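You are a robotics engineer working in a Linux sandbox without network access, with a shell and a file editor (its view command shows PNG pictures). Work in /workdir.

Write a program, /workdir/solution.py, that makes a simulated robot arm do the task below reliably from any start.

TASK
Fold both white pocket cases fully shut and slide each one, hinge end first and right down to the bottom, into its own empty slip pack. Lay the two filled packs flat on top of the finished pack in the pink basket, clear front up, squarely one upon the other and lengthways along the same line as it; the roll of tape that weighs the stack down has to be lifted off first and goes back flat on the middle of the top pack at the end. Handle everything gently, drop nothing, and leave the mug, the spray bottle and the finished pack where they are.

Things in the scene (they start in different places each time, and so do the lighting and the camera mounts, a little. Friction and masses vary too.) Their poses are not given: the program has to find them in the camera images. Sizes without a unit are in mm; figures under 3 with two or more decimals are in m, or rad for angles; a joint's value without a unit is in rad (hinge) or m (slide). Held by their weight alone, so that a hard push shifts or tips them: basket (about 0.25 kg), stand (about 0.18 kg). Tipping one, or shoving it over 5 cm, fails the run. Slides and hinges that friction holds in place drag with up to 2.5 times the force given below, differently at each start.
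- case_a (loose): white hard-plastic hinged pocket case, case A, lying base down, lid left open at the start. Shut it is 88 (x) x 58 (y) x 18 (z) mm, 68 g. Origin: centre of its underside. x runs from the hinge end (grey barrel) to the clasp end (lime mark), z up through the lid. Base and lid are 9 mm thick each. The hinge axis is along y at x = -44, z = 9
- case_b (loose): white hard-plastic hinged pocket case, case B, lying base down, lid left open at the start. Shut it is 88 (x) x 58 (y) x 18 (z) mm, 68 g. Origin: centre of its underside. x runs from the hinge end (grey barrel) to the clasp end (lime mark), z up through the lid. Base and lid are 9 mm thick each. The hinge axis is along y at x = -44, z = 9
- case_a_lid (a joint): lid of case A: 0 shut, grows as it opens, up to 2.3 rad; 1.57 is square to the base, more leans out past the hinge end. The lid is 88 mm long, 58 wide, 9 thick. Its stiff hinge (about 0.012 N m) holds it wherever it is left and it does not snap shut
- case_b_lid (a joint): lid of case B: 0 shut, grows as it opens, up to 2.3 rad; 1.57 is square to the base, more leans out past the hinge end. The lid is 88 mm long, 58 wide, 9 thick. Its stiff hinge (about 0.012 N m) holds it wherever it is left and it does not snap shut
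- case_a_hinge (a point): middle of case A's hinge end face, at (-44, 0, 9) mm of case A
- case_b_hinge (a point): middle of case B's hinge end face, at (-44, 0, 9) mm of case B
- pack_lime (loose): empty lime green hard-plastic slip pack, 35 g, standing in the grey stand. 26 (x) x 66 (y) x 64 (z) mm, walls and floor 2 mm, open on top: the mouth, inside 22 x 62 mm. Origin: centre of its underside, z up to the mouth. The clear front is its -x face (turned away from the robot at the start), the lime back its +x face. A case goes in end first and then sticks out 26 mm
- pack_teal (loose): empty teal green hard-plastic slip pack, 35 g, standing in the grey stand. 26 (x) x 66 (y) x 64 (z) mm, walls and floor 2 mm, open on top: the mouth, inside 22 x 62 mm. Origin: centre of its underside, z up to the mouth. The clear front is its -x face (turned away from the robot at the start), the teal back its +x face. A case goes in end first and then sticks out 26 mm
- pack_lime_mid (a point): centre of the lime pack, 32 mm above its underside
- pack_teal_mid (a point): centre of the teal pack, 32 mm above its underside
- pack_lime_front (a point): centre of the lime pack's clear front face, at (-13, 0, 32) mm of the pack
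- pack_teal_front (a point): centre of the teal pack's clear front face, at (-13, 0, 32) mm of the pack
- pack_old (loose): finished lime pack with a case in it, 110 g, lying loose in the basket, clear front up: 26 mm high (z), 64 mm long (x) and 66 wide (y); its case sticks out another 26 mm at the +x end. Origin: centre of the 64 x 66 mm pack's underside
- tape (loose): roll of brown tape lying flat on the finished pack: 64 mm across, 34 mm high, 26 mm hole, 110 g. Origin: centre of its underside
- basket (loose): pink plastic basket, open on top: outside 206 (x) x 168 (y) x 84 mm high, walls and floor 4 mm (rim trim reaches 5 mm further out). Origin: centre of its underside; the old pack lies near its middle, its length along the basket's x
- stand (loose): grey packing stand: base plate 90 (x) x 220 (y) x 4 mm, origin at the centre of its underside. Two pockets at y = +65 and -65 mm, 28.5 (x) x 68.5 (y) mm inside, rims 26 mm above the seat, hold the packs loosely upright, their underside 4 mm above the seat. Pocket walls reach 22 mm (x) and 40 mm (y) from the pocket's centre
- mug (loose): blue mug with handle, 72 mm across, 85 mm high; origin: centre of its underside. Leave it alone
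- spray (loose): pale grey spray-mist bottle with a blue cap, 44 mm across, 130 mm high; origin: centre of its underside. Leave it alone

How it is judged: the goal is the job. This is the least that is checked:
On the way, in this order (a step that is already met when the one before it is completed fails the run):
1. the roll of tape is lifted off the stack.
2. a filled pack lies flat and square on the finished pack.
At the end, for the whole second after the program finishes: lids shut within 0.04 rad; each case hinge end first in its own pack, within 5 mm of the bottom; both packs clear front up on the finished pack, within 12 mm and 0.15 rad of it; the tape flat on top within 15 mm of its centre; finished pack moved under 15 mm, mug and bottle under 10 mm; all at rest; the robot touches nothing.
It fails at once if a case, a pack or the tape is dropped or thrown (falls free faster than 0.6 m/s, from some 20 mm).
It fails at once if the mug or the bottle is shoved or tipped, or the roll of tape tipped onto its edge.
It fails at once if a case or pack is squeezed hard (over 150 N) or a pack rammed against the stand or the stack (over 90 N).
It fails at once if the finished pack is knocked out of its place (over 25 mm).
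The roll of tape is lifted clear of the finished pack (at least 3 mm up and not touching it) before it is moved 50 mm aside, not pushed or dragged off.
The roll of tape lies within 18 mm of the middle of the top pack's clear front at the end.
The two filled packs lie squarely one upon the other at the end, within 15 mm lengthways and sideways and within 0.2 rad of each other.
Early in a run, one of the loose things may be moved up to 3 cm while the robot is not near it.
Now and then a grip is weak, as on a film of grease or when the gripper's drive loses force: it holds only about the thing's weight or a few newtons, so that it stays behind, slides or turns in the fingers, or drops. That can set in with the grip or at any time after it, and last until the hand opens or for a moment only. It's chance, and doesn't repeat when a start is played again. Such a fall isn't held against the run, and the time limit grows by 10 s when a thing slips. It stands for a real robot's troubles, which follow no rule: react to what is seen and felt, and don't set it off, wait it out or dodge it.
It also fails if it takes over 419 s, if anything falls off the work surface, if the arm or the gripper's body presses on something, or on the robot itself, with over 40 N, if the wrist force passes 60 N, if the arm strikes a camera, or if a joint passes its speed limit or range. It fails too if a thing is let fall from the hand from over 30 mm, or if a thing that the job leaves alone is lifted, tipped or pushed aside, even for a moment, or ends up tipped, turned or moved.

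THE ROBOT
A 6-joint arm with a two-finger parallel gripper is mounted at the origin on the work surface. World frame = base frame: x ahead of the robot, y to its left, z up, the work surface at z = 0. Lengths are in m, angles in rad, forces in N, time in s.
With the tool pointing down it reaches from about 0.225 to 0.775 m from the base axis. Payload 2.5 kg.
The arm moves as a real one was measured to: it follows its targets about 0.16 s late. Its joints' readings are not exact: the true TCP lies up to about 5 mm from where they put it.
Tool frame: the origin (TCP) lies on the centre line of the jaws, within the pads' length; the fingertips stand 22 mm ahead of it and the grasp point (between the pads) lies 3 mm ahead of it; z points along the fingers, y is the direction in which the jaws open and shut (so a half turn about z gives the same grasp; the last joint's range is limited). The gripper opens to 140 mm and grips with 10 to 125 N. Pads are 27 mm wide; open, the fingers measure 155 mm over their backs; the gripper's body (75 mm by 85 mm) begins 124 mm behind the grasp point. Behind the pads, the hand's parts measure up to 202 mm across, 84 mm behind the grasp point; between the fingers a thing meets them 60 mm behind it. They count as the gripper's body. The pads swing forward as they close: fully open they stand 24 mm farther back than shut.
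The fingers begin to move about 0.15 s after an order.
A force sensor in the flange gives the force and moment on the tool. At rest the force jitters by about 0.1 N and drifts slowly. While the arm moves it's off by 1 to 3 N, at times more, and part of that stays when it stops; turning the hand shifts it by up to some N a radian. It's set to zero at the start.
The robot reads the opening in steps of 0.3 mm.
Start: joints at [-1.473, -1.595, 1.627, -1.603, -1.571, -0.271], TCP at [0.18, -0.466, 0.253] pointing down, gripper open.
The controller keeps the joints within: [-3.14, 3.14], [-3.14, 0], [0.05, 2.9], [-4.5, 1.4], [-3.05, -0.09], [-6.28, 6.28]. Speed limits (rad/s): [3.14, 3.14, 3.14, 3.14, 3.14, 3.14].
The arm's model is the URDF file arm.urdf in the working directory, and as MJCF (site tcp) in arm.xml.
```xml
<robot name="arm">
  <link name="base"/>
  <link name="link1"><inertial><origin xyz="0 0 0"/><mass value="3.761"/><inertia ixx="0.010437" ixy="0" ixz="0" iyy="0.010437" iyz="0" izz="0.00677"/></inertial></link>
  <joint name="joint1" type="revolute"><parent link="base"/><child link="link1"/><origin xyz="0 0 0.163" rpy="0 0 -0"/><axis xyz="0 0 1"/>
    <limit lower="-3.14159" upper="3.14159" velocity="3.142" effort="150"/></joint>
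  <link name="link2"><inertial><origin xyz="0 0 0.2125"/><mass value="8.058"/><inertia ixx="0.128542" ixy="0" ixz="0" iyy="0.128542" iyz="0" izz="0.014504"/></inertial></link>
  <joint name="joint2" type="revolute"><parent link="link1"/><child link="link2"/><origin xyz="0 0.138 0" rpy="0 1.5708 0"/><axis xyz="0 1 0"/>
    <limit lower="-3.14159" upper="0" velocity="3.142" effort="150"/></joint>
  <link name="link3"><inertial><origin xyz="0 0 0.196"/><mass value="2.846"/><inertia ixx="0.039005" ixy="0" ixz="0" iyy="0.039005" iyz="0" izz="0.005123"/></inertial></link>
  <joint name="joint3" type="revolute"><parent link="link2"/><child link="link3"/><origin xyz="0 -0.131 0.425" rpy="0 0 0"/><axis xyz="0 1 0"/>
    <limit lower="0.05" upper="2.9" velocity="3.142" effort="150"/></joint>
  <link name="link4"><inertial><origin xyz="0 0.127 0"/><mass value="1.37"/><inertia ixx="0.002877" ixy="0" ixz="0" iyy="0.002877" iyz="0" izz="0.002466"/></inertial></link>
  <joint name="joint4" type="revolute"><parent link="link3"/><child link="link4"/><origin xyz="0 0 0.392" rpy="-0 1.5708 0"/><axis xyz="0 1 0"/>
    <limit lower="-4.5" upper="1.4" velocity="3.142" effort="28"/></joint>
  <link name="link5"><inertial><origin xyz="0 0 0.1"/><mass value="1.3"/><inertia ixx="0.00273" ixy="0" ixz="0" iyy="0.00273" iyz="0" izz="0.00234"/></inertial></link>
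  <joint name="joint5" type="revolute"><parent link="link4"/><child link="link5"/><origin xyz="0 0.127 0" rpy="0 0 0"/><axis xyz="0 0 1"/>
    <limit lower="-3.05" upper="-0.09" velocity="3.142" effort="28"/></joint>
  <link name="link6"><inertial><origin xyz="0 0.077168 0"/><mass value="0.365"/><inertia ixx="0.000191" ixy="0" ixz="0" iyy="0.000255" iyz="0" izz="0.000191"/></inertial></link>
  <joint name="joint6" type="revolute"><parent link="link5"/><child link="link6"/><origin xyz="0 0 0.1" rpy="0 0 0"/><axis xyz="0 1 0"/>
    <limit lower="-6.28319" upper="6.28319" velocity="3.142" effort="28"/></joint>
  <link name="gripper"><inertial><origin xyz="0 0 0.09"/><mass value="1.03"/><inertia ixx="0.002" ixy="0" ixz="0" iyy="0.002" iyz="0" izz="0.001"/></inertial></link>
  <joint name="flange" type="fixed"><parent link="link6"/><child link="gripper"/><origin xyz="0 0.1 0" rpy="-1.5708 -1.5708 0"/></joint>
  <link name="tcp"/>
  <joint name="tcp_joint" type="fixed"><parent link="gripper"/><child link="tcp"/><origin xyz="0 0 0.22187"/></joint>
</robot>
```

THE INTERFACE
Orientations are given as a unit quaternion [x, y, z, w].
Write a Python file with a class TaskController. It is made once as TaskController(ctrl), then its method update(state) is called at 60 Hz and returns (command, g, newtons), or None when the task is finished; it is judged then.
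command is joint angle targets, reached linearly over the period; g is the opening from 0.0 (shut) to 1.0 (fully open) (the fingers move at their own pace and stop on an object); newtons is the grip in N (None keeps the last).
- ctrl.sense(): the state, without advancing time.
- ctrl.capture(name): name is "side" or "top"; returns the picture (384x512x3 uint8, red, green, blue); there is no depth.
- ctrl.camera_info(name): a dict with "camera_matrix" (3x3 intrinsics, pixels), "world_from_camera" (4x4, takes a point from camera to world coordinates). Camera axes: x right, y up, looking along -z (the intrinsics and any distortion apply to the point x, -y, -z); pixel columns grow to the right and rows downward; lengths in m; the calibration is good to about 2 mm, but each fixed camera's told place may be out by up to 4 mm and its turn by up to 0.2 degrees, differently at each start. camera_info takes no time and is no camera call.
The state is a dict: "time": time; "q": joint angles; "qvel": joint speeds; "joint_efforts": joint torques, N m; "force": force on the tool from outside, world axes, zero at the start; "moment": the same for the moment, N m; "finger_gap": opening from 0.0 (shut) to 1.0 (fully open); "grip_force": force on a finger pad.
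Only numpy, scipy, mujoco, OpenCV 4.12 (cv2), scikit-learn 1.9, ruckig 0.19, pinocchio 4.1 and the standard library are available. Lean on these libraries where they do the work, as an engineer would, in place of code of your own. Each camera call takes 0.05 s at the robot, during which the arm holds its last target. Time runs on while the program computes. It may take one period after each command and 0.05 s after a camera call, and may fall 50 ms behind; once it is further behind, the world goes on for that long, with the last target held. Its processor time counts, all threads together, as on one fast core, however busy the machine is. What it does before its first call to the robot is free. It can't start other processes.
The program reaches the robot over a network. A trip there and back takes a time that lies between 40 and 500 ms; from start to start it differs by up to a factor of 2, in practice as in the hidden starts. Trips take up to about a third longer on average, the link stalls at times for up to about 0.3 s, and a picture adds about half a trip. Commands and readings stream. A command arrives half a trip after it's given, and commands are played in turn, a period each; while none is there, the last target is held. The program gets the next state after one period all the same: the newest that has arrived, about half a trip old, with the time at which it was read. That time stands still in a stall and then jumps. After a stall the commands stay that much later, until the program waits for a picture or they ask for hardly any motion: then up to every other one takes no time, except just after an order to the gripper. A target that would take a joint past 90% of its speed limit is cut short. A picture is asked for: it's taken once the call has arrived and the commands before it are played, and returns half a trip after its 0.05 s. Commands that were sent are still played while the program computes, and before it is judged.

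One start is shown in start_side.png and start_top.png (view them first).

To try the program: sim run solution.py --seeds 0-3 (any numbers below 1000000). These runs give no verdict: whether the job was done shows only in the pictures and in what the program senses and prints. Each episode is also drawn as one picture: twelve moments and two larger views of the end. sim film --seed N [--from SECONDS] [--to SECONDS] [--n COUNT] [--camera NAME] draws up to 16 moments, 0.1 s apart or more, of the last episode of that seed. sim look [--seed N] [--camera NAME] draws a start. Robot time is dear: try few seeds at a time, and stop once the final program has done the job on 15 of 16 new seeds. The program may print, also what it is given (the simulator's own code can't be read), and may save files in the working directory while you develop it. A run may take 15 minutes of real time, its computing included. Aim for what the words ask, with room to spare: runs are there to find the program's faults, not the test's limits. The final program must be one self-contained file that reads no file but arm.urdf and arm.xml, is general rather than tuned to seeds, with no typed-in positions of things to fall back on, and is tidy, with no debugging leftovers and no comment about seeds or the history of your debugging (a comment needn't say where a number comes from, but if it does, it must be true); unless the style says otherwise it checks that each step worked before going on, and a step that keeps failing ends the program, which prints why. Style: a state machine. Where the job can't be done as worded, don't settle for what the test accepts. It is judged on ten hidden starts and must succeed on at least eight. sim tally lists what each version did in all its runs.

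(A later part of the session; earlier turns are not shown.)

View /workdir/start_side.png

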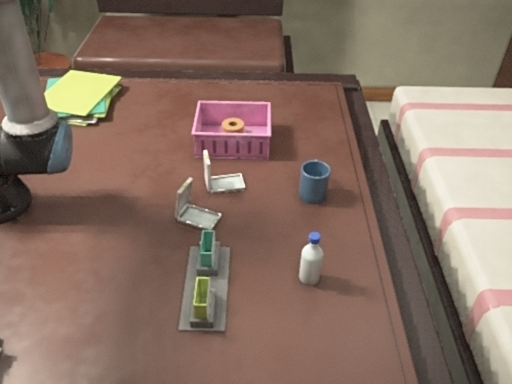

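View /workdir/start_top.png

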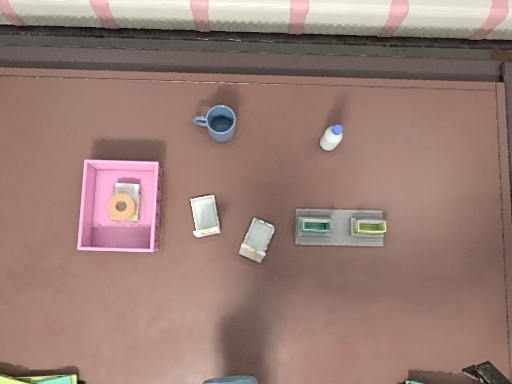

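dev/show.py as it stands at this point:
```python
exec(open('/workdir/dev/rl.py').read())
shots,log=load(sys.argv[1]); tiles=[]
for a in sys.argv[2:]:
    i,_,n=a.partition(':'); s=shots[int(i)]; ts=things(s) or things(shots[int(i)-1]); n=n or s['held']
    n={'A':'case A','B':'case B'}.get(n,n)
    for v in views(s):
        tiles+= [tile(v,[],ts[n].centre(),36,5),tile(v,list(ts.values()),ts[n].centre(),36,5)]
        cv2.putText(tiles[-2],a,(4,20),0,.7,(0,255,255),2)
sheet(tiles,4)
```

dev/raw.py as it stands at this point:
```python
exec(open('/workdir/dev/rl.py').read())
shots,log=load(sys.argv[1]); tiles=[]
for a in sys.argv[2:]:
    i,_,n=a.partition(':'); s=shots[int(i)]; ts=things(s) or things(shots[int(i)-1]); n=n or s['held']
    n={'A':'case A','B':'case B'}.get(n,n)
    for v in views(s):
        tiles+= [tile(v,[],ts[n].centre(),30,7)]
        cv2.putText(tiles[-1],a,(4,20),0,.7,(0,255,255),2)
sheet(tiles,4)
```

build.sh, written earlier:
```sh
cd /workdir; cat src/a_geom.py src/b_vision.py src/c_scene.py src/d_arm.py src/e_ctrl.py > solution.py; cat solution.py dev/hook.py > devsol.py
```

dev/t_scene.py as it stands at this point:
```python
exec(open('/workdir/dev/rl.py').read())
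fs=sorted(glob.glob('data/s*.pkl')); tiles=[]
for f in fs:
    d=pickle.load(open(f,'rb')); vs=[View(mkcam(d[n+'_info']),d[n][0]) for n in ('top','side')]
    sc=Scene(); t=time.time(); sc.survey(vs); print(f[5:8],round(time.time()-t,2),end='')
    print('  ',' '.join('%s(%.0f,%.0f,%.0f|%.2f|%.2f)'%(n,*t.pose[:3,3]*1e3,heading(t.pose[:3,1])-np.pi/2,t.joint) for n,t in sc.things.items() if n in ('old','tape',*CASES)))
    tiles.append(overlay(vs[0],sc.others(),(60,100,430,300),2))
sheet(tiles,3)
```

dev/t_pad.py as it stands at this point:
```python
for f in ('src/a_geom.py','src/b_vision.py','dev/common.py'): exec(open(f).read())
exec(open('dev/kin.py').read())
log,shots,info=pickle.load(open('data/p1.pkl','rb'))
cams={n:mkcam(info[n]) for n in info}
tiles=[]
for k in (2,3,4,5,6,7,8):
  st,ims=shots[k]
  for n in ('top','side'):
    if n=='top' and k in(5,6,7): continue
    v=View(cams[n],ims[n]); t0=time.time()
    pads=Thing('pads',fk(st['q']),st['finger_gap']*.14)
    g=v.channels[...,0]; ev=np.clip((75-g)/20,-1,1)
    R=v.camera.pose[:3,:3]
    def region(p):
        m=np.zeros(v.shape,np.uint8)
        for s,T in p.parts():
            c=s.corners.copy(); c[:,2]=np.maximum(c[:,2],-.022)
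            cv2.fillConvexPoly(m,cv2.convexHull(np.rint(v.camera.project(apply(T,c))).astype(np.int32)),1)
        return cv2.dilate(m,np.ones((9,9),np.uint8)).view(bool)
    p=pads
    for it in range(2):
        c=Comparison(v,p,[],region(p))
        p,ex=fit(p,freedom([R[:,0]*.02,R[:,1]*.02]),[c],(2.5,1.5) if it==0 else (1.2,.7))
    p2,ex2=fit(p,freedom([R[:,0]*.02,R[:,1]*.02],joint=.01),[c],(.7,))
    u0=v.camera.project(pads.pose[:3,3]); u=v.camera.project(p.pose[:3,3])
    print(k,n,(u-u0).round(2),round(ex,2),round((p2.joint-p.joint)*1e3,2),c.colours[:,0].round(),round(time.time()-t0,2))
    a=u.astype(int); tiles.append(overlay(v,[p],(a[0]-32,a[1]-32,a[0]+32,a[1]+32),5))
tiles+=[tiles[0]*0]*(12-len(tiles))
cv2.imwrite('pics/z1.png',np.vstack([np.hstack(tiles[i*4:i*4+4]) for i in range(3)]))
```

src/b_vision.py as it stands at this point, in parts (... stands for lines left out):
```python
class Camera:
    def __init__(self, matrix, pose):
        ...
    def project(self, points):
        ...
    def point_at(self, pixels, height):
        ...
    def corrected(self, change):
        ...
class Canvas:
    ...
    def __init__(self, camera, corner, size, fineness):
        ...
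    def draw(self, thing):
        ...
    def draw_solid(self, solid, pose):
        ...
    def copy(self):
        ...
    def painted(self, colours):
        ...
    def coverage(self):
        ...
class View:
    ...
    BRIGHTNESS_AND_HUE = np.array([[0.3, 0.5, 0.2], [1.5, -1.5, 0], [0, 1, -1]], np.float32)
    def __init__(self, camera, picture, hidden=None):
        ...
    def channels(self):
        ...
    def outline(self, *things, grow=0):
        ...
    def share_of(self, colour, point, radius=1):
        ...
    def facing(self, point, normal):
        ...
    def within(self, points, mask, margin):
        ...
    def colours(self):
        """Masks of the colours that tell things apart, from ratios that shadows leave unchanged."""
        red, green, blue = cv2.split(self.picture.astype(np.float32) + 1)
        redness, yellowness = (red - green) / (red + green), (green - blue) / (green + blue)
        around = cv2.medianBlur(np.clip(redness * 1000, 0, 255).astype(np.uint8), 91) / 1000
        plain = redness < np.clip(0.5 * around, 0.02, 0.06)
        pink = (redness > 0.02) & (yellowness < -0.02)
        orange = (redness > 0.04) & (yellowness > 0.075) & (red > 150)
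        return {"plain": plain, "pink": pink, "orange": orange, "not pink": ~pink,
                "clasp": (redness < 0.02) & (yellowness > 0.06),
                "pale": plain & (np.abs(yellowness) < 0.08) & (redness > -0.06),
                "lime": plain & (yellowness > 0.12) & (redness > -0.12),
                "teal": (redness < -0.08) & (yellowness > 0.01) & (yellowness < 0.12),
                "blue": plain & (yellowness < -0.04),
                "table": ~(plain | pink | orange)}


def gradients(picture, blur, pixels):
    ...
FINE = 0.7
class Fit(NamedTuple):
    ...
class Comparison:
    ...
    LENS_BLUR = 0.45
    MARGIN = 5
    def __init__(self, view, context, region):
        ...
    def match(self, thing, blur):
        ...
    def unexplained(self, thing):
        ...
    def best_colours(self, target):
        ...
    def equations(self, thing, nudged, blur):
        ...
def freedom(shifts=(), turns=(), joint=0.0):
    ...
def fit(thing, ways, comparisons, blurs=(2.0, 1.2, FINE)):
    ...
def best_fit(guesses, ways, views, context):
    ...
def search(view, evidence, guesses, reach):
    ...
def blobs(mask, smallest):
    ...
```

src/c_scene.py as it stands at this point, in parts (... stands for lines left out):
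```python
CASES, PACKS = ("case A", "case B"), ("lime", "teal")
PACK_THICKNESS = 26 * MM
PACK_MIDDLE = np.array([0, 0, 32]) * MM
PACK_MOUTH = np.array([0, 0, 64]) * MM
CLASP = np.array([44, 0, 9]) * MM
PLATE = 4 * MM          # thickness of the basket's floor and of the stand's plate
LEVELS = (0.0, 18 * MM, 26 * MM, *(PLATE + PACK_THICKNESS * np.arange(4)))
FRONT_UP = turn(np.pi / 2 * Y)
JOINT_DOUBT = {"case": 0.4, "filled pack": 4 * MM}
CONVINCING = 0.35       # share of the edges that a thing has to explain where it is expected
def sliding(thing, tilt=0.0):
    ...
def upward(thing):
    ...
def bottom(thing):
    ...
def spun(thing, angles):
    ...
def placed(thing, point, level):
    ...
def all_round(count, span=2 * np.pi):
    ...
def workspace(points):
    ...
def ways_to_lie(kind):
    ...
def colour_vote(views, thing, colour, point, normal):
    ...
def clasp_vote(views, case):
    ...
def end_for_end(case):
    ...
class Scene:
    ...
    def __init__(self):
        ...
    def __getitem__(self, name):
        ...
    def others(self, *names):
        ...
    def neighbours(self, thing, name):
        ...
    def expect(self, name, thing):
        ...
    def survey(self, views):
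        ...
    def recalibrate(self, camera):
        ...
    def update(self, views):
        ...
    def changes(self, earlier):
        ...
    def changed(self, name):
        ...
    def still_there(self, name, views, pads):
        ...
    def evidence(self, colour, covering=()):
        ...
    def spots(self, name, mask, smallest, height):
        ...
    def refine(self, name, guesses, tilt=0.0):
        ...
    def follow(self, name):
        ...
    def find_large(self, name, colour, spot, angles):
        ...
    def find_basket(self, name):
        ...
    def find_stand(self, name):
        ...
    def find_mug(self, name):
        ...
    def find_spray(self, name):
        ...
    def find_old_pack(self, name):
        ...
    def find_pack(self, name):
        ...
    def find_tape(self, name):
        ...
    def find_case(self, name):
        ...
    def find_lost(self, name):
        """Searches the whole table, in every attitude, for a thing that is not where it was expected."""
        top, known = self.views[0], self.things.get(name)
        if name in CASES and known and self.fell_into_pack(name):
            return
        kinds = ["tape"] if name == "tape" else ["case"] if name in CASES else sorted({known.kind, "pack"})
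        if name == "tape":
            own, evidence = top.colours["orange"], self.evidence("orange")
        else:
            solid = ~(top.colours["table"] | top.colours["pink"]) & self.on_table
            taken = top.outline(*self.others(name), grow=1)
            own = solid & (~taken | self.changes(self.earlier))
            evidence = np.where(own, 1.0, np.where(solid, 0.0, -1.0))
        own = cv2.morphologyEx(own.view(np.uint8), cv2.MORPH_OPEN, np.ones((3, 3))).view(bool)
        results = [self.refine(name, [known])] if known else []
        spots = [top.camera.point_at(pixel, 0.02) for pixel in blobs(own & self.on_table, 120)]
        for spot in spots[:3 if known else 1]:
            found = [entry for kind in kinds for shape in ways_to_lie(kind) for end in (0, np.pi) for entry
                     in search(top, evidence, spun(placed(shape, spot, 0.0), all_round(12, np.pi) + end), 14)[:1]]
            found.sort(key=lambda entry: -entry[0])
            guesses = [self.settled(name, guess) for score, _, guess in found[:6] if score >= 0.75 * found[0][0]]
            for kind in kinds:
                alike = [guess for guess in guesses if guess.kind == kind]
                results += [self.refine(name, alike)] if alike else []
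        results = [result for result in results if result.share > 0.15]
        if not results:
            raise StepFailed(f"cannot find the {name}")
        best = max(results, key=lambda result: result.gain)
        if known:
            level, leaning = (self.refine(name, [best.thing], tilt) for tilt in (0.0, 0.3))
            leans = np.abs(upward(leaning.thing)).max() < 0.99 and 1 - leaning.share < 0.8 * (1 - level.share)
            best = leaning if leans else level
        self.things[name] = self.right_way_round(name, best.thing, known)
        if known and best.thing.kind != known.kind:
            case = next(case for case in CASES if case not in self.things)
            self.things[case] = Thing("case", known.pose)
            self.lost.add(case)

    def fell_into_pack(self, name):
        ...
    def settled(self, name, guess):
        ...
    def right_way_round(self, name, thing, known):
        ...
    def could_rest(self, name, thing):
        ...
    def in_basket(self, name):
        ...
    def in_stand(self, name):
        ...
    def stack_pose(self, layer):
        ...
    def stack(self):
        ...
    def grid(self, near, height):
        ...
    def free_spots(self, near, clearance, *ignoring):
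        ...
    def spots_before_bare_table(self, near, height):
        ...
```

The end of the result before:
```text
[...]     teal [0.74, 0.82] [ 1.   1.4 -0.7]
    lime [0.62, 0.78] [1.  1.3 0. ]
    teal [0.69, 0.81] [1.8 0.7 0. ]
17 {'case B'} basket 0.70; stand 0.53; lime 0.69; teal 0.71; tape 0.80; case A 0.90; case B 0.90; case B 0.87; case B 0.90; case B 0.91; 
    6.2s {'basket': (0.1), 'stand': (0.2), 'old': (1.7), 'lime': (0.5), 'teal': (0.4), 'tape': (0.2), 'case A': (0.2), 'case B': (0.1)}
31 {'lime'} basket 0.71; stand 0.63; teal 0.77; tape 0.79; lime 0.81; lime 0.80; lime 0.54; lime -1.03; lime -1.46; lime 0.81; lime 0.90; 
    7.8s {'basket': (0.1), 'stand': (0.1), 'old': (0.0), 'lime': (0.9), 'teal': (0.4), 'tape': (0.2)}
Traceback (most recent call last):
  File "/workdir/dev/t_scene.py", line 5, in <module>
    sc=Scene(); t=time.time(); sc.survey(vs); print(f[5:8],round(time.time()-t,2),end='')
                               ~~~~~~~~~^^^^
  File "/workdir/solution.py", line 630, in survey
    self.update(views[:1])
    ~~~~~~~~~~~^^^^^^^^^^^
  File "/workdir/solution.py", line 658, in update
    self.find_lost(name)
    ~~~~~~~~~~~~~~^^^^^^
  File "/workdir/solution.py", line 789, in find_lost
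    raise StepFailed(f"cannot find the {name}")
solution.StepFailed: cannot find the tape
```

```bash
cd /workdir; cat > dev/t4.py <<'E'
exec(open('/workdir/dev/rl.py').read())
ob=Scene.refine
def bf(s,name,g,*a,**k):
    r=ob(s,name,g,*a,**k); print('%s %.2f'%(name,r[2]),[((x.centre()*1e3).round(),upward(x).round()) for x in g] if name=='tape' else ''); return r
Scene.refine=bf
d=pickle.load(open(glob.glob('data/s7*')[0],'rb')); vs=[View(mkcam(d[n+'_info']),d[n][0]) for n in ('top','side')]
sc=Scene()
try: sc.survey(vs)
except Exception as e: print(e, vs[0].colours['orange'].sum(), blobs(vs[0].colours['orange'],100), sc['old'].pose)
v=vs[0]; p=sc['old'].centre()
sheet([tile(v,[],p,30,8),tile(v,sc.others(),p,30,8),tile(View(v.camera,np.uint8(v.picture*v.colours['orange'][...,None])),[],p,30,8)],3)
E
python dev/t4.py
```

View /workdir/pics/z1.png

```text
basket 0.59 
stand 0.33 
lime 0.80 
teal 0.72 
tape 0.10 [(array([561., 312.,  58.]), array([0., 1., 0.])), (array([561., 312.,  58.]), array([0., 1., 0.]))]
cannot find the tape 472 [array([117.63948498, 209.58154506])] [[ 6.12209474e-17  1.92892171e-02  9.99813946e-01  5.28773802e-01]
 [-1.18112390e-18  9.99813946e-01 -1.92892171e-02  3.14525023e-01]
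 [-1.00000000e+00  0.00000000e+00  6.12323400e-17  1.70000000e-02]
 [ 0.00000000e+00  0.00000000e+00  0.00000000e+00  1.00000000e+00]]
```

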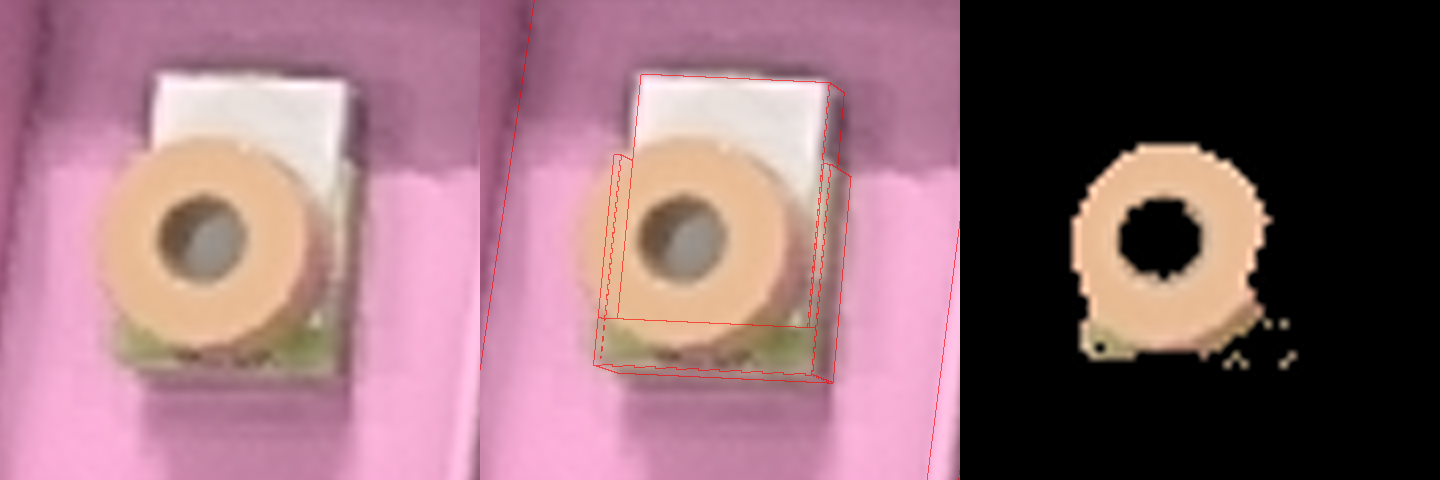

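```bash
cd /workdir; python - <<'E'
exec(open('dev/ed.py').read())
sub('b_vision.py','''        return {"plain"''','''        roll = cv2.morphologyEx(orange.view(np.uint8), cv2.MORPH_OPEN, np.ones((3, 3)))
        roll = cv2.morphologyEx(roll, cv2.MORPH_CLOSE, np.ones((15, 15))).view(bool)
        return {"plain"''')
sub('b_vision.py','"orange": orange,','"orange": roll,')
sub('c_scene.py','score >= 0.75 * found[0][0]','score >= 0.6 * found[0][0]')
E
sh build.sh; export OMP_NUM_THREADS=1; python dev/t_scene.py | cut -c1-90 && time sim run devsol.py --seeds 0,2,3,4 > run1.log 2>&1; cut -c1-210 run1.log
```

```text
s0_ 4.06   old(523,315,17|0.09|0.00) tape(556,315,30|1.05|0.00) case A(490,-24,0|-0.31|1.8
s10 3.25   old(504,307,17|-0.17|0.00) tape(539,303,30|-1.83|0.00) case A(506,103,0|-0.17|1
s11 4.01   old(547,282,17|-0.03|0.00) tape(578,286,30|0.70|0.00) case A(507,-40,0|0.08|1.9
s1_ 4.62   old(542,298,17|-0.08|0.00) tape(575,299,30|1.05|0.00) case A(536,100,0|-0.07|1.
s2_ 3.87   old(544,299,17|-0.16|0.00) tape(580,295,30|0.99|0.00) case A(518,99,0|0.36|1.95
s3_ 3.86   old(525,300,17|-0.17|0.00) tape(555,296,30|-2.35|0.00) case A(511,115,0|0.30|2.
s4_ 3.3   old(508,287,17|-0.05|0.00) tape(541,283,30|-3.14|0.00) case A(553,101,0|-0.32|1.
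s5_ 3.45   old(534,309,17|-0.12|0.00) tape(564,312,30|-2.36|0.00) case A(549,-59,0|0.31|1.
s6_ 3.63   old(527,310,17|0.05|0.00) tape(555,311,30|1.05|0.00) case A(482,89,0|-0.09|1.40
s7_ 4.06   old(529,315,17|-0.02|0.00) tape(563,314,30|0.23|0.00) case A(482,99,0|0.33|1.32
s8_ 5.09   old(533,293,17|-0.06|0.00) tape(565,289,30|-2.83|0.00) case A(542,101,0|-0.13|1
s9_ 4.96   old(551,291,17|0.14|0.00) tape(579,296,30|-3.14|0.00) case A(560,-56,0|0.08|1.8
seed 0: ran (270.39 s, 17.79 s of it while the program computed)
  peaks (forces smoothed over 0.04 s; joint_speed as a share of its limit): {'wrist_N': 14.07, 'joint_speed': 0.48}
  printed:
    tag 015532
       0.0 s  calibrate
              [0] 4.6s basket 0.49 (571,290,60); stand 0.37 (527,-246,11); lime 0.71 (522,-181,36); teal 0.65 (534,-309,36); tape 0.60 (575,299,47); case A 0.77 (505,102,28|1.819); case B 0.85 (520,-47,29|1.402
      24.6 s  7 sightings agree to 0.3 pixels
              [5] 2.8s basket 0.62 (566,288,60); stand 0.54 (526,-248,11); lime 0.61 (520,-184,36); teal 0.64 (531,-313,36); tape 0.71 (571,295,47); case A 0.64 (503,99,28|1.815); case B 0.63 (527,-36,29|1.404)
      27.9 s  lift tape
              still 0.89 [-0.9 -2.   0. ]
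      37.5 s  in hand 0.88 [-1.9  2.4 -3.6] 5.1 1 20 N 63.0
      41.1 s  in hand 0.81 [-2.1  2.7 -2.9] 5.2 1 20 N 63.0
      45.2 s  set down True 0.1 mm
              [9] 1.4s basket 0.64 (566,288,60); tape 0.77 (380,279,17)
      50.1 s  fold lid case A
              still 0.64 [-0.1 -0.  -0. ]
      60.8 s  press lid case A
      68.2 s  lid is down to 0.4 mm
              [12] 0.3s case A 0.88 (532,96,9|-0.015)
      71.5 s  fold lid case B
              still 0.57 [-0.5 -1.9  0. ]
      81.0 s  press lid case B
      88.4 s  lid is down to 0.4 mm
              [15] 0.4s case B 0.86 (546,-29,9|-0.017)
      91.6 s  insert case A lime
              still 0.86 [-0.  -0.1 -0. ]
     100.5 s  in hand 0.83 [-0.4  0.  -1.9] 2.8 2 40 N 55.7
     105.6 s  in hand 0.60 [ 0.1 -0.3 -2.4] 2.5 2 40 N 55.7
     105.6 s  case was 2.5 mm off, clasp 1.55
     114.7 s  bottom True -0.7 mm
              [19] 1.2s stand 0.52 (526,-248,11); lime 0.62 (520,-183,41|-0.003); teal 0.64 (531,-313,36)
     118.9 s  insert case B teal
              still 0.81 [-0.4 -5.6  1.5]
     122.8 s  'insert case B teal' failed: it is no longer where it was seen
              [21] 2.3s basket 0.66 (566,288,60); stand 0.53 (526,-248,11); lime 0.62 (520,-183,42|-0.003); teal 0.64 (531,-313,36); tape 0.77 (380,279,17); case B 0.87 (546,-29,9|-0.019)
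     125.7 s  insert case B teal
              still 0.81 [-0.4 -4.6  1.1]
     134.4 s  in hand 0.64 [-2.4 -1.  -3.2] 4.8 1 40 N 55.7
     139.9 s  in hand 0.63 [ 0.4  0.1 -3.3] 3.5 2 40 N 55.7
     139.9 s  case was 3.5 mm off, clasp 1.59
     141.6 s  in hand 0.67 [ 0.2 -0.2  0.2] 0.4 2 40 N 55.7
     141.6 s  case was 0.4 mm off, clasp 1.59
     151.0 s  bottom True -1.0 mm
              [26] 1.1s stand 0.49 (526,-248,11); lime 0.62 (520,-183,41|-0.003); teal 0.75 (530,-312,42|-0.001)
     155.2 s  lay out lime
              still 0.60 [ 0.1 -0.6  0.7]
     163.9 s  in hand 0.72 [-0.5 -0.  -1.2] 1.4 2 24 N 65.0
     169.8 s  in hand 0.73 [ 0.7 -0.1 -4.1] 5.3 2 25 N 65.0
     173.3 s  set down True 1.0 mm
              [30] 0.9s stand 0.61 (526,-248,11); lime 0.77 (578,-61,12|0.001); teal 0.75 (530,-313,43|-0.001)
     178.3 s  stack pack lime
              still 0.82 [-0.  -3.7  0. ]
     185.7 s  in hand 0.70 [-0.6  0.1 -3.8] 5.5 1 24 N 65.0
     191.2 s  in hand 0.64 [-1.2  0.1 -2.5] 3.4 1 24 N 65.0
     195.0 s  set down True 0.4 mm
              [34] 1.5s basket 0.67 (566,288,60); lime 0.76 (579,293,42|0.001)
     201.2 s  lay out teal
              still 0.63 [-0.1  0.6 -0.5]
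     210.9 s  in hand 0.60 [ 0.2  0.  -2.7] 2.8 2 24 N 65.0
     216.8 s  in hand 0.71 [ 0.9 -0.1 -3.1] 4.0 2 24 N 65.0
     220.6 s  set down True 0.2 mm
              [38] 0.7s stand 0.65 (525,-249,11); teal 0.77 (579,-61,12|0.001)
     225.7 s  stack pack teal
              still 0.82 [ 0.  -3.2  0. ]
     232.8 s  in hand 0.74 [-0.7  0.1 -4.2] 4.6 1 24 N 65.0
     238.2 s  in hand 0.68 [-0.9  0.1 -1.9] 2.3 1 24 N 65.0
     242.0 s  set down True 0.4 mm
              [42] 1.3s basket 0.66 (567,288,60); teal 0.72 (580,292,68)
     248.0 s  replace tape
              still 0.76 [-0.4 -0.3  0. ]
     256.8 s  in hand 0.81 [-2.   2.5 -3.4] 4.9 1 20 N 63.0
     259.8 s  in hand 0.80 [-2.4  3.  -3.6] 5.3 1 20 N 63.0
     263.4 s  set down True 0.6 mm
              [46] 2.4s basket 0.64 (566,288,60); teal 0.55 (579,292,68|0.001); tape 0.67 (572,294,99)
     267.7 s  done
seed 2: ran (291.97 s, 25.67 s of it while the program computed)
  peaks (forces smoothed over 0.04 s; joint_speed as a share of its limit): {'wrist_N': 11.41, 'joint_speed': 0.48}
  printed:
    tag 012196
       0.0 s  calibrate
              [0] 5.5s basket 0.48 (555,292,60); stand 0.30 (537,-262,11); lime 0.81 (535,-325,36); teal 0.71 (539,-196,36); tape 0.58 (556,296,47); case A 0.78 (480,105,26|2.002); case B 0.84 (466,-61,28|1.782
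      26.0 s  8 sightings agree to 0.4 pixels
              [5] 3.9s basket 0.60 (551,290,60); stand 0.51 (534,-262,11); lime 0.75 (532,-326,36); teal 0.70 (535,-196,36); tape 0.71 (551,294,47); case A 0.69 (487,129,27|1.892); case B 0.71 (462,-62,28|1.776
      29.7 s  lift tape
              still 0.88 [-0.3 -0.8  0. ]
      39.5 s  in hand 0.81 [-2.8  3.4 -4. ] 6.3 1 20 N 64.0
      43.2 s  in hand 0.59 [-1.1  1.3 -3.1] 3.6 1 20 N 64.0
      47.3 s  set down True 0.3 mm
              [9] 1.4s basket 0.62 (551,290,60); tape 0.80 (380,379,17)
      52.4 s  fold lid case A
              still 0.66 [ 0. -0. -0.]
      63.9 s  press lid case A
      71.5 s  lid is down to 0.4 mm
              [12] 0.4s case A 0.84 (518,139,8|-0.028)
      74.9 s  fold lid case B
              still 0.66 [ 0.6 -0.8 -0. ]
      85.1 s  press lid case B
      92.7 s  lid is down to 0.3 mm
              [15] 0.2s case B 0.90 (491,-58,9|-0.021)
      96.0 s  insert case A lime
      96.0 s  lay out case A
              still 0.79 [ 0.3 -3.   0.8]
     102.9 s  in hand 0.77 [ 0.5  0.2 -2.6] 3.4 1 40 N 56.0
     104.7 s  in hand 0.72 [ 0.6  0.1 -2. ] 2.3 1 40 N 56.0
     108.7 s  set down True 0.3 mm
              [19] 1.4s basket 0.64 (551,290,60); case A 0.88 (500,60,9|-0.022)
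     113.1 s  insert case A lime
              still 0.86 [-0.2 -0.4 -0. ]
     122.8 s  in hand 0.80 [-0.5 -0.1 -2. ] 2.2 2 40 N 55.7
     127.4 s  in hand 0.78 [ 1.2  0.1 -2.3] 2.7 2 40 N 55.7
     127.4 s  case was 2.7 mm off, clasp 1.62
     129.2 s  in hand 0.76 [-0.1  0.4 -0.2] 0.5 2 40 N 55.7
     129.2 s  case was 0.5 mm off, clasp 1.62
     138.6 s  bottom True -0.5 mm
              [24] 2.8s basket 0.60 (550,290,60); stand 0.48 (534,-261,11); lime 0.75 (532,-325,42|-0.001); teal 0.65 (536,-196,36); tape 0.79 (380,379,17); case B 0.88 (491,-58,8|-0.025)
     142.9 s  insert case B teal
              still 0.88 [ 0.2 -0.8  0.2]
     153.4 s  in hand 0.80 [-0.5 -0.1 -2.2] 2.8 2 40 N 55.7
     157.9 s  in hand 0.79 [ 0.7  0.1 -2.3] 2.4 2 40 N 55.7
     157.9 s  case was 2.4 mm off, clasp 1.58
     167.1 s  bottom True -0.1 mm
              [28] 2.1s basket 0.64 (551,290,60); stand 0.54 (534,-261,11); lime 0.81 (532,-326,43|-0.001); teal 0.81 (535,-195,42|-0.001); tape 0.80 (380,379,17)
     171.6 s  lay out teal
              still 0.56 [0.5 0.2 0. ]
     182.0 s  in hand 0.77 [ 0. -0. -1.] 1.1 2 24 N 65.0
     187.9 s  in hand 0.72 [ 1.  -0.1 -3.3] 4.6 2 24 N 65.0
     191.4 s  set down True 1.2 mm
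              [32] 0.8s stand 0.61 (534,-261,11); lime 0.81 (532,-325,43|-0.001); teal 0.84 (579,-61,12|0.001)
     196.4 s  stack pack teal
              still 0.83 [ 0.2 -1.9  0. ]
     204.0 s  in hand 0.75 [-0.  0. -3.] 3.8 1 24 N 65.0
     208.8 s  in hand 0.83 [-0.7  0.1 -2.4] 2.7 1 24 N 65.0
     212.6 s  set down True 0.6 mm
              [36] 1.4s basket 0.64 (551,291,60); teal 0.73 (560,292,42|-0.000)
     217.6 s  lay out lime
              still 0.58 [-0.1  0.3  0.2]
     228.4 s  in hand 0.75 [ 0.7 -0.  -1. ] 1.9 2 24 N 65.0
     234.4 s  in hand 0.72 [ 1.1 -0.1 -4. ] 5.7 2 24 N 65.0
     237.5 s  set down True 2.0 mm
              [40] 0.5s stand 0.66 (534,-261,11); lime 0.84 (580,-61,12|0.001)
     242.6 s  stack pack lime
              still 0.83 [ 0.3 -2.1  0. ]
     249.8 s  in hand 0.74 [-0.  0. -3.] 3.9 1 24 N 65.0
     254.4 s  in hand 0.77 [-0.6  0.1 -1.6] 1.9 1 24 N 65.0
     258.3 s  set down True 0.6 mm
              [44] 3.0s basket 0.59 (550,291,60); stand 0.65 (534,-261,11); lime 0.72 (560,291,68|-0.000); tape 0.79 (380,379,17)
     263.3 s  replace tape
              still 0.81 [-0.2 -0.5  0. ]
     273.0 s  in hand 0.59 [-1.7  2.1 -3.9] 5.2 1 20 N 64.0
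     276.1 s  in hand 0.74 [-3.5  4.3 -4.1] 8.8 1 20 N 64.0
     276.1 s     again 0.72 [-3.7  4.5 -4.1] 8.8
     284.6 s  set down True -2.1 mm
              [48] 2.9s basket 0.54 (550,291,60); lime 0.41 (559,292,68|0.001); tape 0.71 (555,288,99)
     289.0 s  done
seed 3: ran (303.61 s, 19.17 s of it while the program computed)
  peaks (forces smoothed over 0.04 s; joint_speed as a share of its limit): {'wrist_N': 13.45, 'joint_speed': 0.48}
  printed:
    tag 004726
       0.0 s  calibrate
              [0] 3.0s basket 0.51 (545,286,60); stand 0.36 (552,-264,11); lime 0.76 (558,-330,36); teal 0.62 (546,-200,36); tape 0.55 (541,283,47); case A 0.81 (523,111,26|1.954); case B 0.81 (456,-47,28|1.757
      24.0 s  5 sightings agree to 0.2 pixels
              [5] 3.5s basket 0.59 (545,287,60); stand 0.50 (552,-262,11); lime 0.74 (557,-325,36); teal 0.67 (545,-196,36); tape 0.64 (542,282,47); case A 0.74 (523,113,26|1.947); case B 0.74 (436,-45,28|1.761
      27.4 s  lift tape
              still 0.81 [ 0.2 -1.3  0. ]
      37.3 s  in hand 0.72 [ 0.  -1.2 -0.3] 1.5 1 20 N 62.2
      41.1 s  in hand 0.60 [-0.1  5.9 -5.2] 7.9 1 20 N 62.2
      41.1 s     again 0.55 [-0.2 10.3 -7.8] 13.0
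      51.2 s  set down False -6.0 mm
              [9] 1.1s basket 0.58 (545,287,60); tape 0.80 (401,431,17)
      56.9 s  fold lid case A
              still 0.72 [-0.  0. -0.]
      69.1 s  press lid case A
      76.8 s  lid is down to 0.5 mm
              [12] 0.4s case A 0.91 (553,102,9|-0.021)
      80.4 s  fold lid case B
              still 0.72 [ 0.  0. -0.]
      91.2 s  press lid case B
      99.0 s  lid is down to 0.2 mm
              [15] 0.2s case B 0.90 (465,-40,9|-0.010)
     102.4 s  insert case A lime
              still 0.90 [-0.   0.1  0. ]
     112.0 s  in hand 0.84 [ 0.1 -0.  -6.1] 8.5 2 41 N 55.5
     112.0 s     again 0.84 [ 0.1 -0.  -6.1] 8.5
     112.0 s  'insert case A lime' failed: it has moved in the fingers
     112.0 s  put back
     118.7 s  set down True -1.6 mm
              [18] 0.3s case A 0.91 (554,101,9|-0.021)
     123.6 s  insert case A lime
              still 0.90 [-0.1 -0.1  0. ]
     133.2 s  in hand 0.87 [-0.6  0.2 -1.7] 2.5 2 40 N 55.7
     138.5 s  in hand 0.77 [ 1.   0.  -1.3] 2.2 2 40 N 55.7
     138.5 s  case was 2.2 mm off, clasp 1.61
     147.0 s  bottom True 1.3 mm
              [22] 1.3s stand 0.46 (552,-261,11); lime 0.79 (555,-325,44|0.001); teal 0.67 (545,-196,36)
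     151.4 s  insert case B teal
              still 0.92 [ 0.1 -0.4  0.1]
     160.2 s  in hand 0.80 [-0.8 -0.2 -1.9] 2.7 1 40 N 55.7
     164.6 s  in hand 0.81 [ 1.  -0.1 -2.4] 2.8 2 40 N 55.7
     164.6 s  case was 2.7 mm off, clasp 1.56
     166.4 s  in hand 0.84 [ 0.1 -0.3  0.3] 0.5 2 40 N 55.7
     166.4 s  case was 0.5 mm off, clasp 1.56
     175.2 s  bottom True 0.9 mm
              [27] 2.0s basket 0.64 (545,287,60); stand 0.51 (552,-261,11); lime 0.79 (555,-325,44|0.001); teal 0.80 (544,-194,43|-0.000)
     179.6 s  lay out teal
              still 0.62 [-0.2  0.2  0.2]
     190.5 s  in hand 0.78 [0.4 0.  0.8] 1.5 2 24 N 65.0
     196.5 s  in hand 0.77 [ 1.5 -0.2 -3.7] 7.1 2 24 N 65.0
     196.5 s     again 0.77 [ 1.  -0.1 -3.2] 5.3
     201.7 s  set down True 0.7 mm
              [31] 0.7s stand 0.61 (551,-261,11); lime 0.79 (555,-325,43|0.001); teal 0.83 (580,-61,12)
     207.0 s  stack pack teal
              still 0.85 [ 0.  -1.2  0. ]
     214.6 s  in hand 0.73 [-0.   0.  -3.8] 4.0 1 33 N 64.5
     220.3 s  in hand 0.76 [ 1.  -0.  -6.5] 6.9 1 33 N 64.5
     222.6 s  set down True 3.3 mm
              [35] 1.3s basket 0.64 (545,288,60); teal 0.77 (548,286,42|-0.000)
     228.9 s  lay out lime
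              still 0.62 [ 0.2  0.2 -0.1]
     239.6 s  in hand 0.72 [1.4 0.2 0.5] 2.7 2 24 N 65.0
     245.7 s  in hand 0.78 [ 0.9 -0.1 -2.8] 3.9 2 24 N 65.0
     249.9 s  set down True 0.7 mm
              [39] 0.7s stand 0.68 (552,-261,11); lime 0.84 (580,-61,12|0.001)
     255.1 s  stack pack lime
              still 0.87 [ 0.3 -1.1  0. ]
     262.5 s  in hand 0.73 [ 0.3 -0.  -1.1] 1.2 1 24 N 65.0
     268.0 s  in hand 0.72 [ 1.1 -0.  -2.5] 3.2 1 24 N 65.0
     272.2 s  set down True 0.5 mm
              [43] 1.4s basket 0.65 (545,288,60); lime 0.76 (548,286,68|-0.000)
     278.5 s  replace tape
              still 0.81 [ 1.2 -3.2  0. ]
     288.4 s  in hand 0.54 [-0.   2.3 -3.7] 6.2 1 20 N 62.2
     291.7 s  in hand 0.75 [-0.   2.4 -2.1] 4.0 1 20 N 62.2
     296.0 s  set down True 0.2 mm
              [47] 2.0s basket 0.67 (545,288,60); lime 0.63 (548,286,68); tape 0.71 (542,287,99)
     301.0 s  done
seed 4: ran (272.64 s, 16.68 s of it while the program computed)
  peaks (forces smoothed over 0.04 s; joint_speed as a share of its limit): {'wrist_N': 11.55, 'joint_speed': 0.48}
  printed:
    tag 018527
       0.0 s  calibrate
              [0] 3.2s basket 0.62 (575,295,60); stand 0.42 (545,-259,11); lime 0.60 (532,-196,36); teal 0.68 (557,-323,36); tape 0.45 (579,295,47); case A 0.77 (489,89,26|1.964); case B 0.78 (478,-57,28|1.698)
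      22.1 s  8 sightings agree to 0.5 pixels
              [5] 2.7s basket 0.71 (578,294,60); stand 0.47 (548,-262,11); lime 0.74 (536,-198,36); teal 0.72 (561,-326,36); tape 0.56 (582,293,47); case A 0.76 (482,103,26|1.956); case B 0.67 (483,-59,28|1.726
      25.8 s  lift tape
              still 0.66 [-0.3 -0.7  0. ]
      34.6 s  in hand 0.58 [-1.9  0.2 -0.6] 5.5 1 20 N 64.0
      38.2 s  in hand 0.72 [-1.   0.1 -0.8] 3.1 1 20 N 64.0
      42.3 s  set down True 0.2 mm
              [9] 1.9s basket 0.72 (578,294,60); tape 0.86 (401,317,17); case A 0.75 (483,103,26|1.958); case B 0.67 (485,-60,28|1.743)
      46.7 s  fold lid case A
              still 0.71 [-0.3 -0.   0. ]
      57.7 s  press lid case A
      65.3 s  lid is down to 0.2 mm
              [12] 0.3s case A 0.93 (513,113,9|0.001)
      68.6 s  fold lid case B
              still 0.69 [-0.3 -0.2  0. ]
      78.9 s  press lid case B
      86.2 s  lid is down to 0.1 mm
              [15] 0.2s case B 0.91 (511,-57,9|0.004)
      89.4 s  insert case A lime
      89.4 s  lay out case A
              still 0.94 [-0.3  0.9 -0.2]
      96.2 s  in hand 0.87 [ 0.1  0.  -1.2] 2.0 1 40 N 56.0
      97.7 s  in hand 0.91 [-0.3 -0.  -0.7] 1.2 1 40 N 56.0
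     101.6 s  set down True 0.3 mm
              [19] 0.2s case A 0.93 (500,59,9|-0.005)
     105.7 s  insert case A lime
              still 0.89 [ 0.2 -0.1  0.5]
     114.2 s  in hand 0.87 [-0.1 -0.  -0.3] 0.5 2 40 N 55.7
     118.7 s  in hand 0.51 [ 0.9  0.4 -0.6] 1.3 2 40 N 55.7
     118.7 s  case was 1.3 mm off, clasp 1.56
     127.4 s  bottom True 0.2 mm
              [23] 1.3s stand 0.48 (548,-262,11); lime 0.71 (535,-198,42|-0.001); teal 0.72 (561,-326,36)
     131.8 s  insert case B teal
              still 0.88 [ 0.4 -0.9  0.3]
     140.9 s  in hand 0.84 [-0.2 -0.  -0.4] 0.5 2 40 N 55.7
     146.0 s  in hand 0.71 [ 1.2  0.  -1.6] 2.2 2 40 N 55.7
     146.0 s  case was 2.2 mm off, clasp 1.60
     154.9 s  bottom True -0.2 mm
              [27] 1.0s stand 0.44 (548,-262,11); lime 0.68 (535,-198,43|-0.000); teal 0.74 (560,-325,43)
     159.1 s  lay out lime
              still 0.67 [ 0.4 -0.9  0.3]
     168.2 s  in hand 0.75 [-0.6 -0.1 -0.6] 1.3 2 24 N 65.0
     173.9 s  in hand 0.82 [ 1.  -0.1 -1.5] 1.8 2 24 N 65.0
     177.7 s  set down True 0.6 mm
              [31] 1.0s stand 0.57 (548,-262,11); lime 0.88 (580,-60,12|0.002); teal 0.74 (560,-325,43)
     182.6 s  stack pack lime
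              still 0.86 [-0.2 -1.3  0. ]
     190.2 s  in hand 0.83 [-0.4  0.  -1.5] 1.7 1 24 N 65.0
     195.0 s  in hand 0.69 [-2.5  0.4 -2.3] 3.9 1 24 N 65.0
     198.6 s  set down True 0.5 mm
              [35] 2.0s basket 0.68 (579,301,60); lime 0.62 (587,291,42|-0.000)
     203.7 s  lay out teal
              still 0.63 [ 0.2 -0.7  0.5]
     214.5 s  in hand 0.70 [-0.  -0.  -0.4] 0.6 2 24 N 65.0
     220.3 s  in hand 0.80 [ 0.9 -0.1 -2.5] 3.2 2 24 N 65.0
     224.2 s  set down True 0.8 mm
              [39] 0.9s stand 0.68 (548,-262,11); teal 0.87 (580,-61,12|0.001)
     229.2 s  stack pack teal
              still 0.86 [-0.2 -1.4  0. ]
     236.3 s  in hand 0.83 [-0.2  0.  -1.9] 2.2 1 24 N 65.0
     240.9 s  in hand 0.64 [-1.8  0.3 -1.3] 3.4 1 24 N 65.0
     244.6 s  set down True 0.5 mm
              [43] 2.3s basket 0.68 (579,301,60); teal 0.70 (587,291,68|-0.001)
     249.6 s  replace tape
              still 0.79 [-0.6 -0.4  0. ]
     257.6 s  in hand 0.70 [-2.4  0.2 -1.4] 5.2 1 20 N 64.0
     260.7 s  in hand 0.58 [-2.7  0.3  0.1] 3.5 1 20 N 64.0
     264.4 s  set down True 0.7 mm
              [47] 3.1s basket 0.68 (579,301,60); teal 0.42 (587,291,68|-0.000); tape 0.59 (579,291,99)
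     268.6 s  done
seed 0 drawn, picture: /workdir/pics/film_21_0.png
seed 2 drawn, picture: /workdir/pics/film_21_2.png
seed 3 drawn, picture: /workdir/pics/film_21_3.png
seed 4 drawn, picture: /workdir/pics/film_21_4.png
4 run

real	6m41.297s
user	0m0.035s
sys	0m0.008s
```

View /workdir/pics/film_21_3.png

```bash
cd /workdir; python dev/show.py 004726 7 8 17 34 46; cp pics/z1.png pics/z2.png; python dev/show.py 018527 35:basket 47:tape; python dev/raw.py 018527 47:tape 35:lime
```

View /workdir/pics/z2.png

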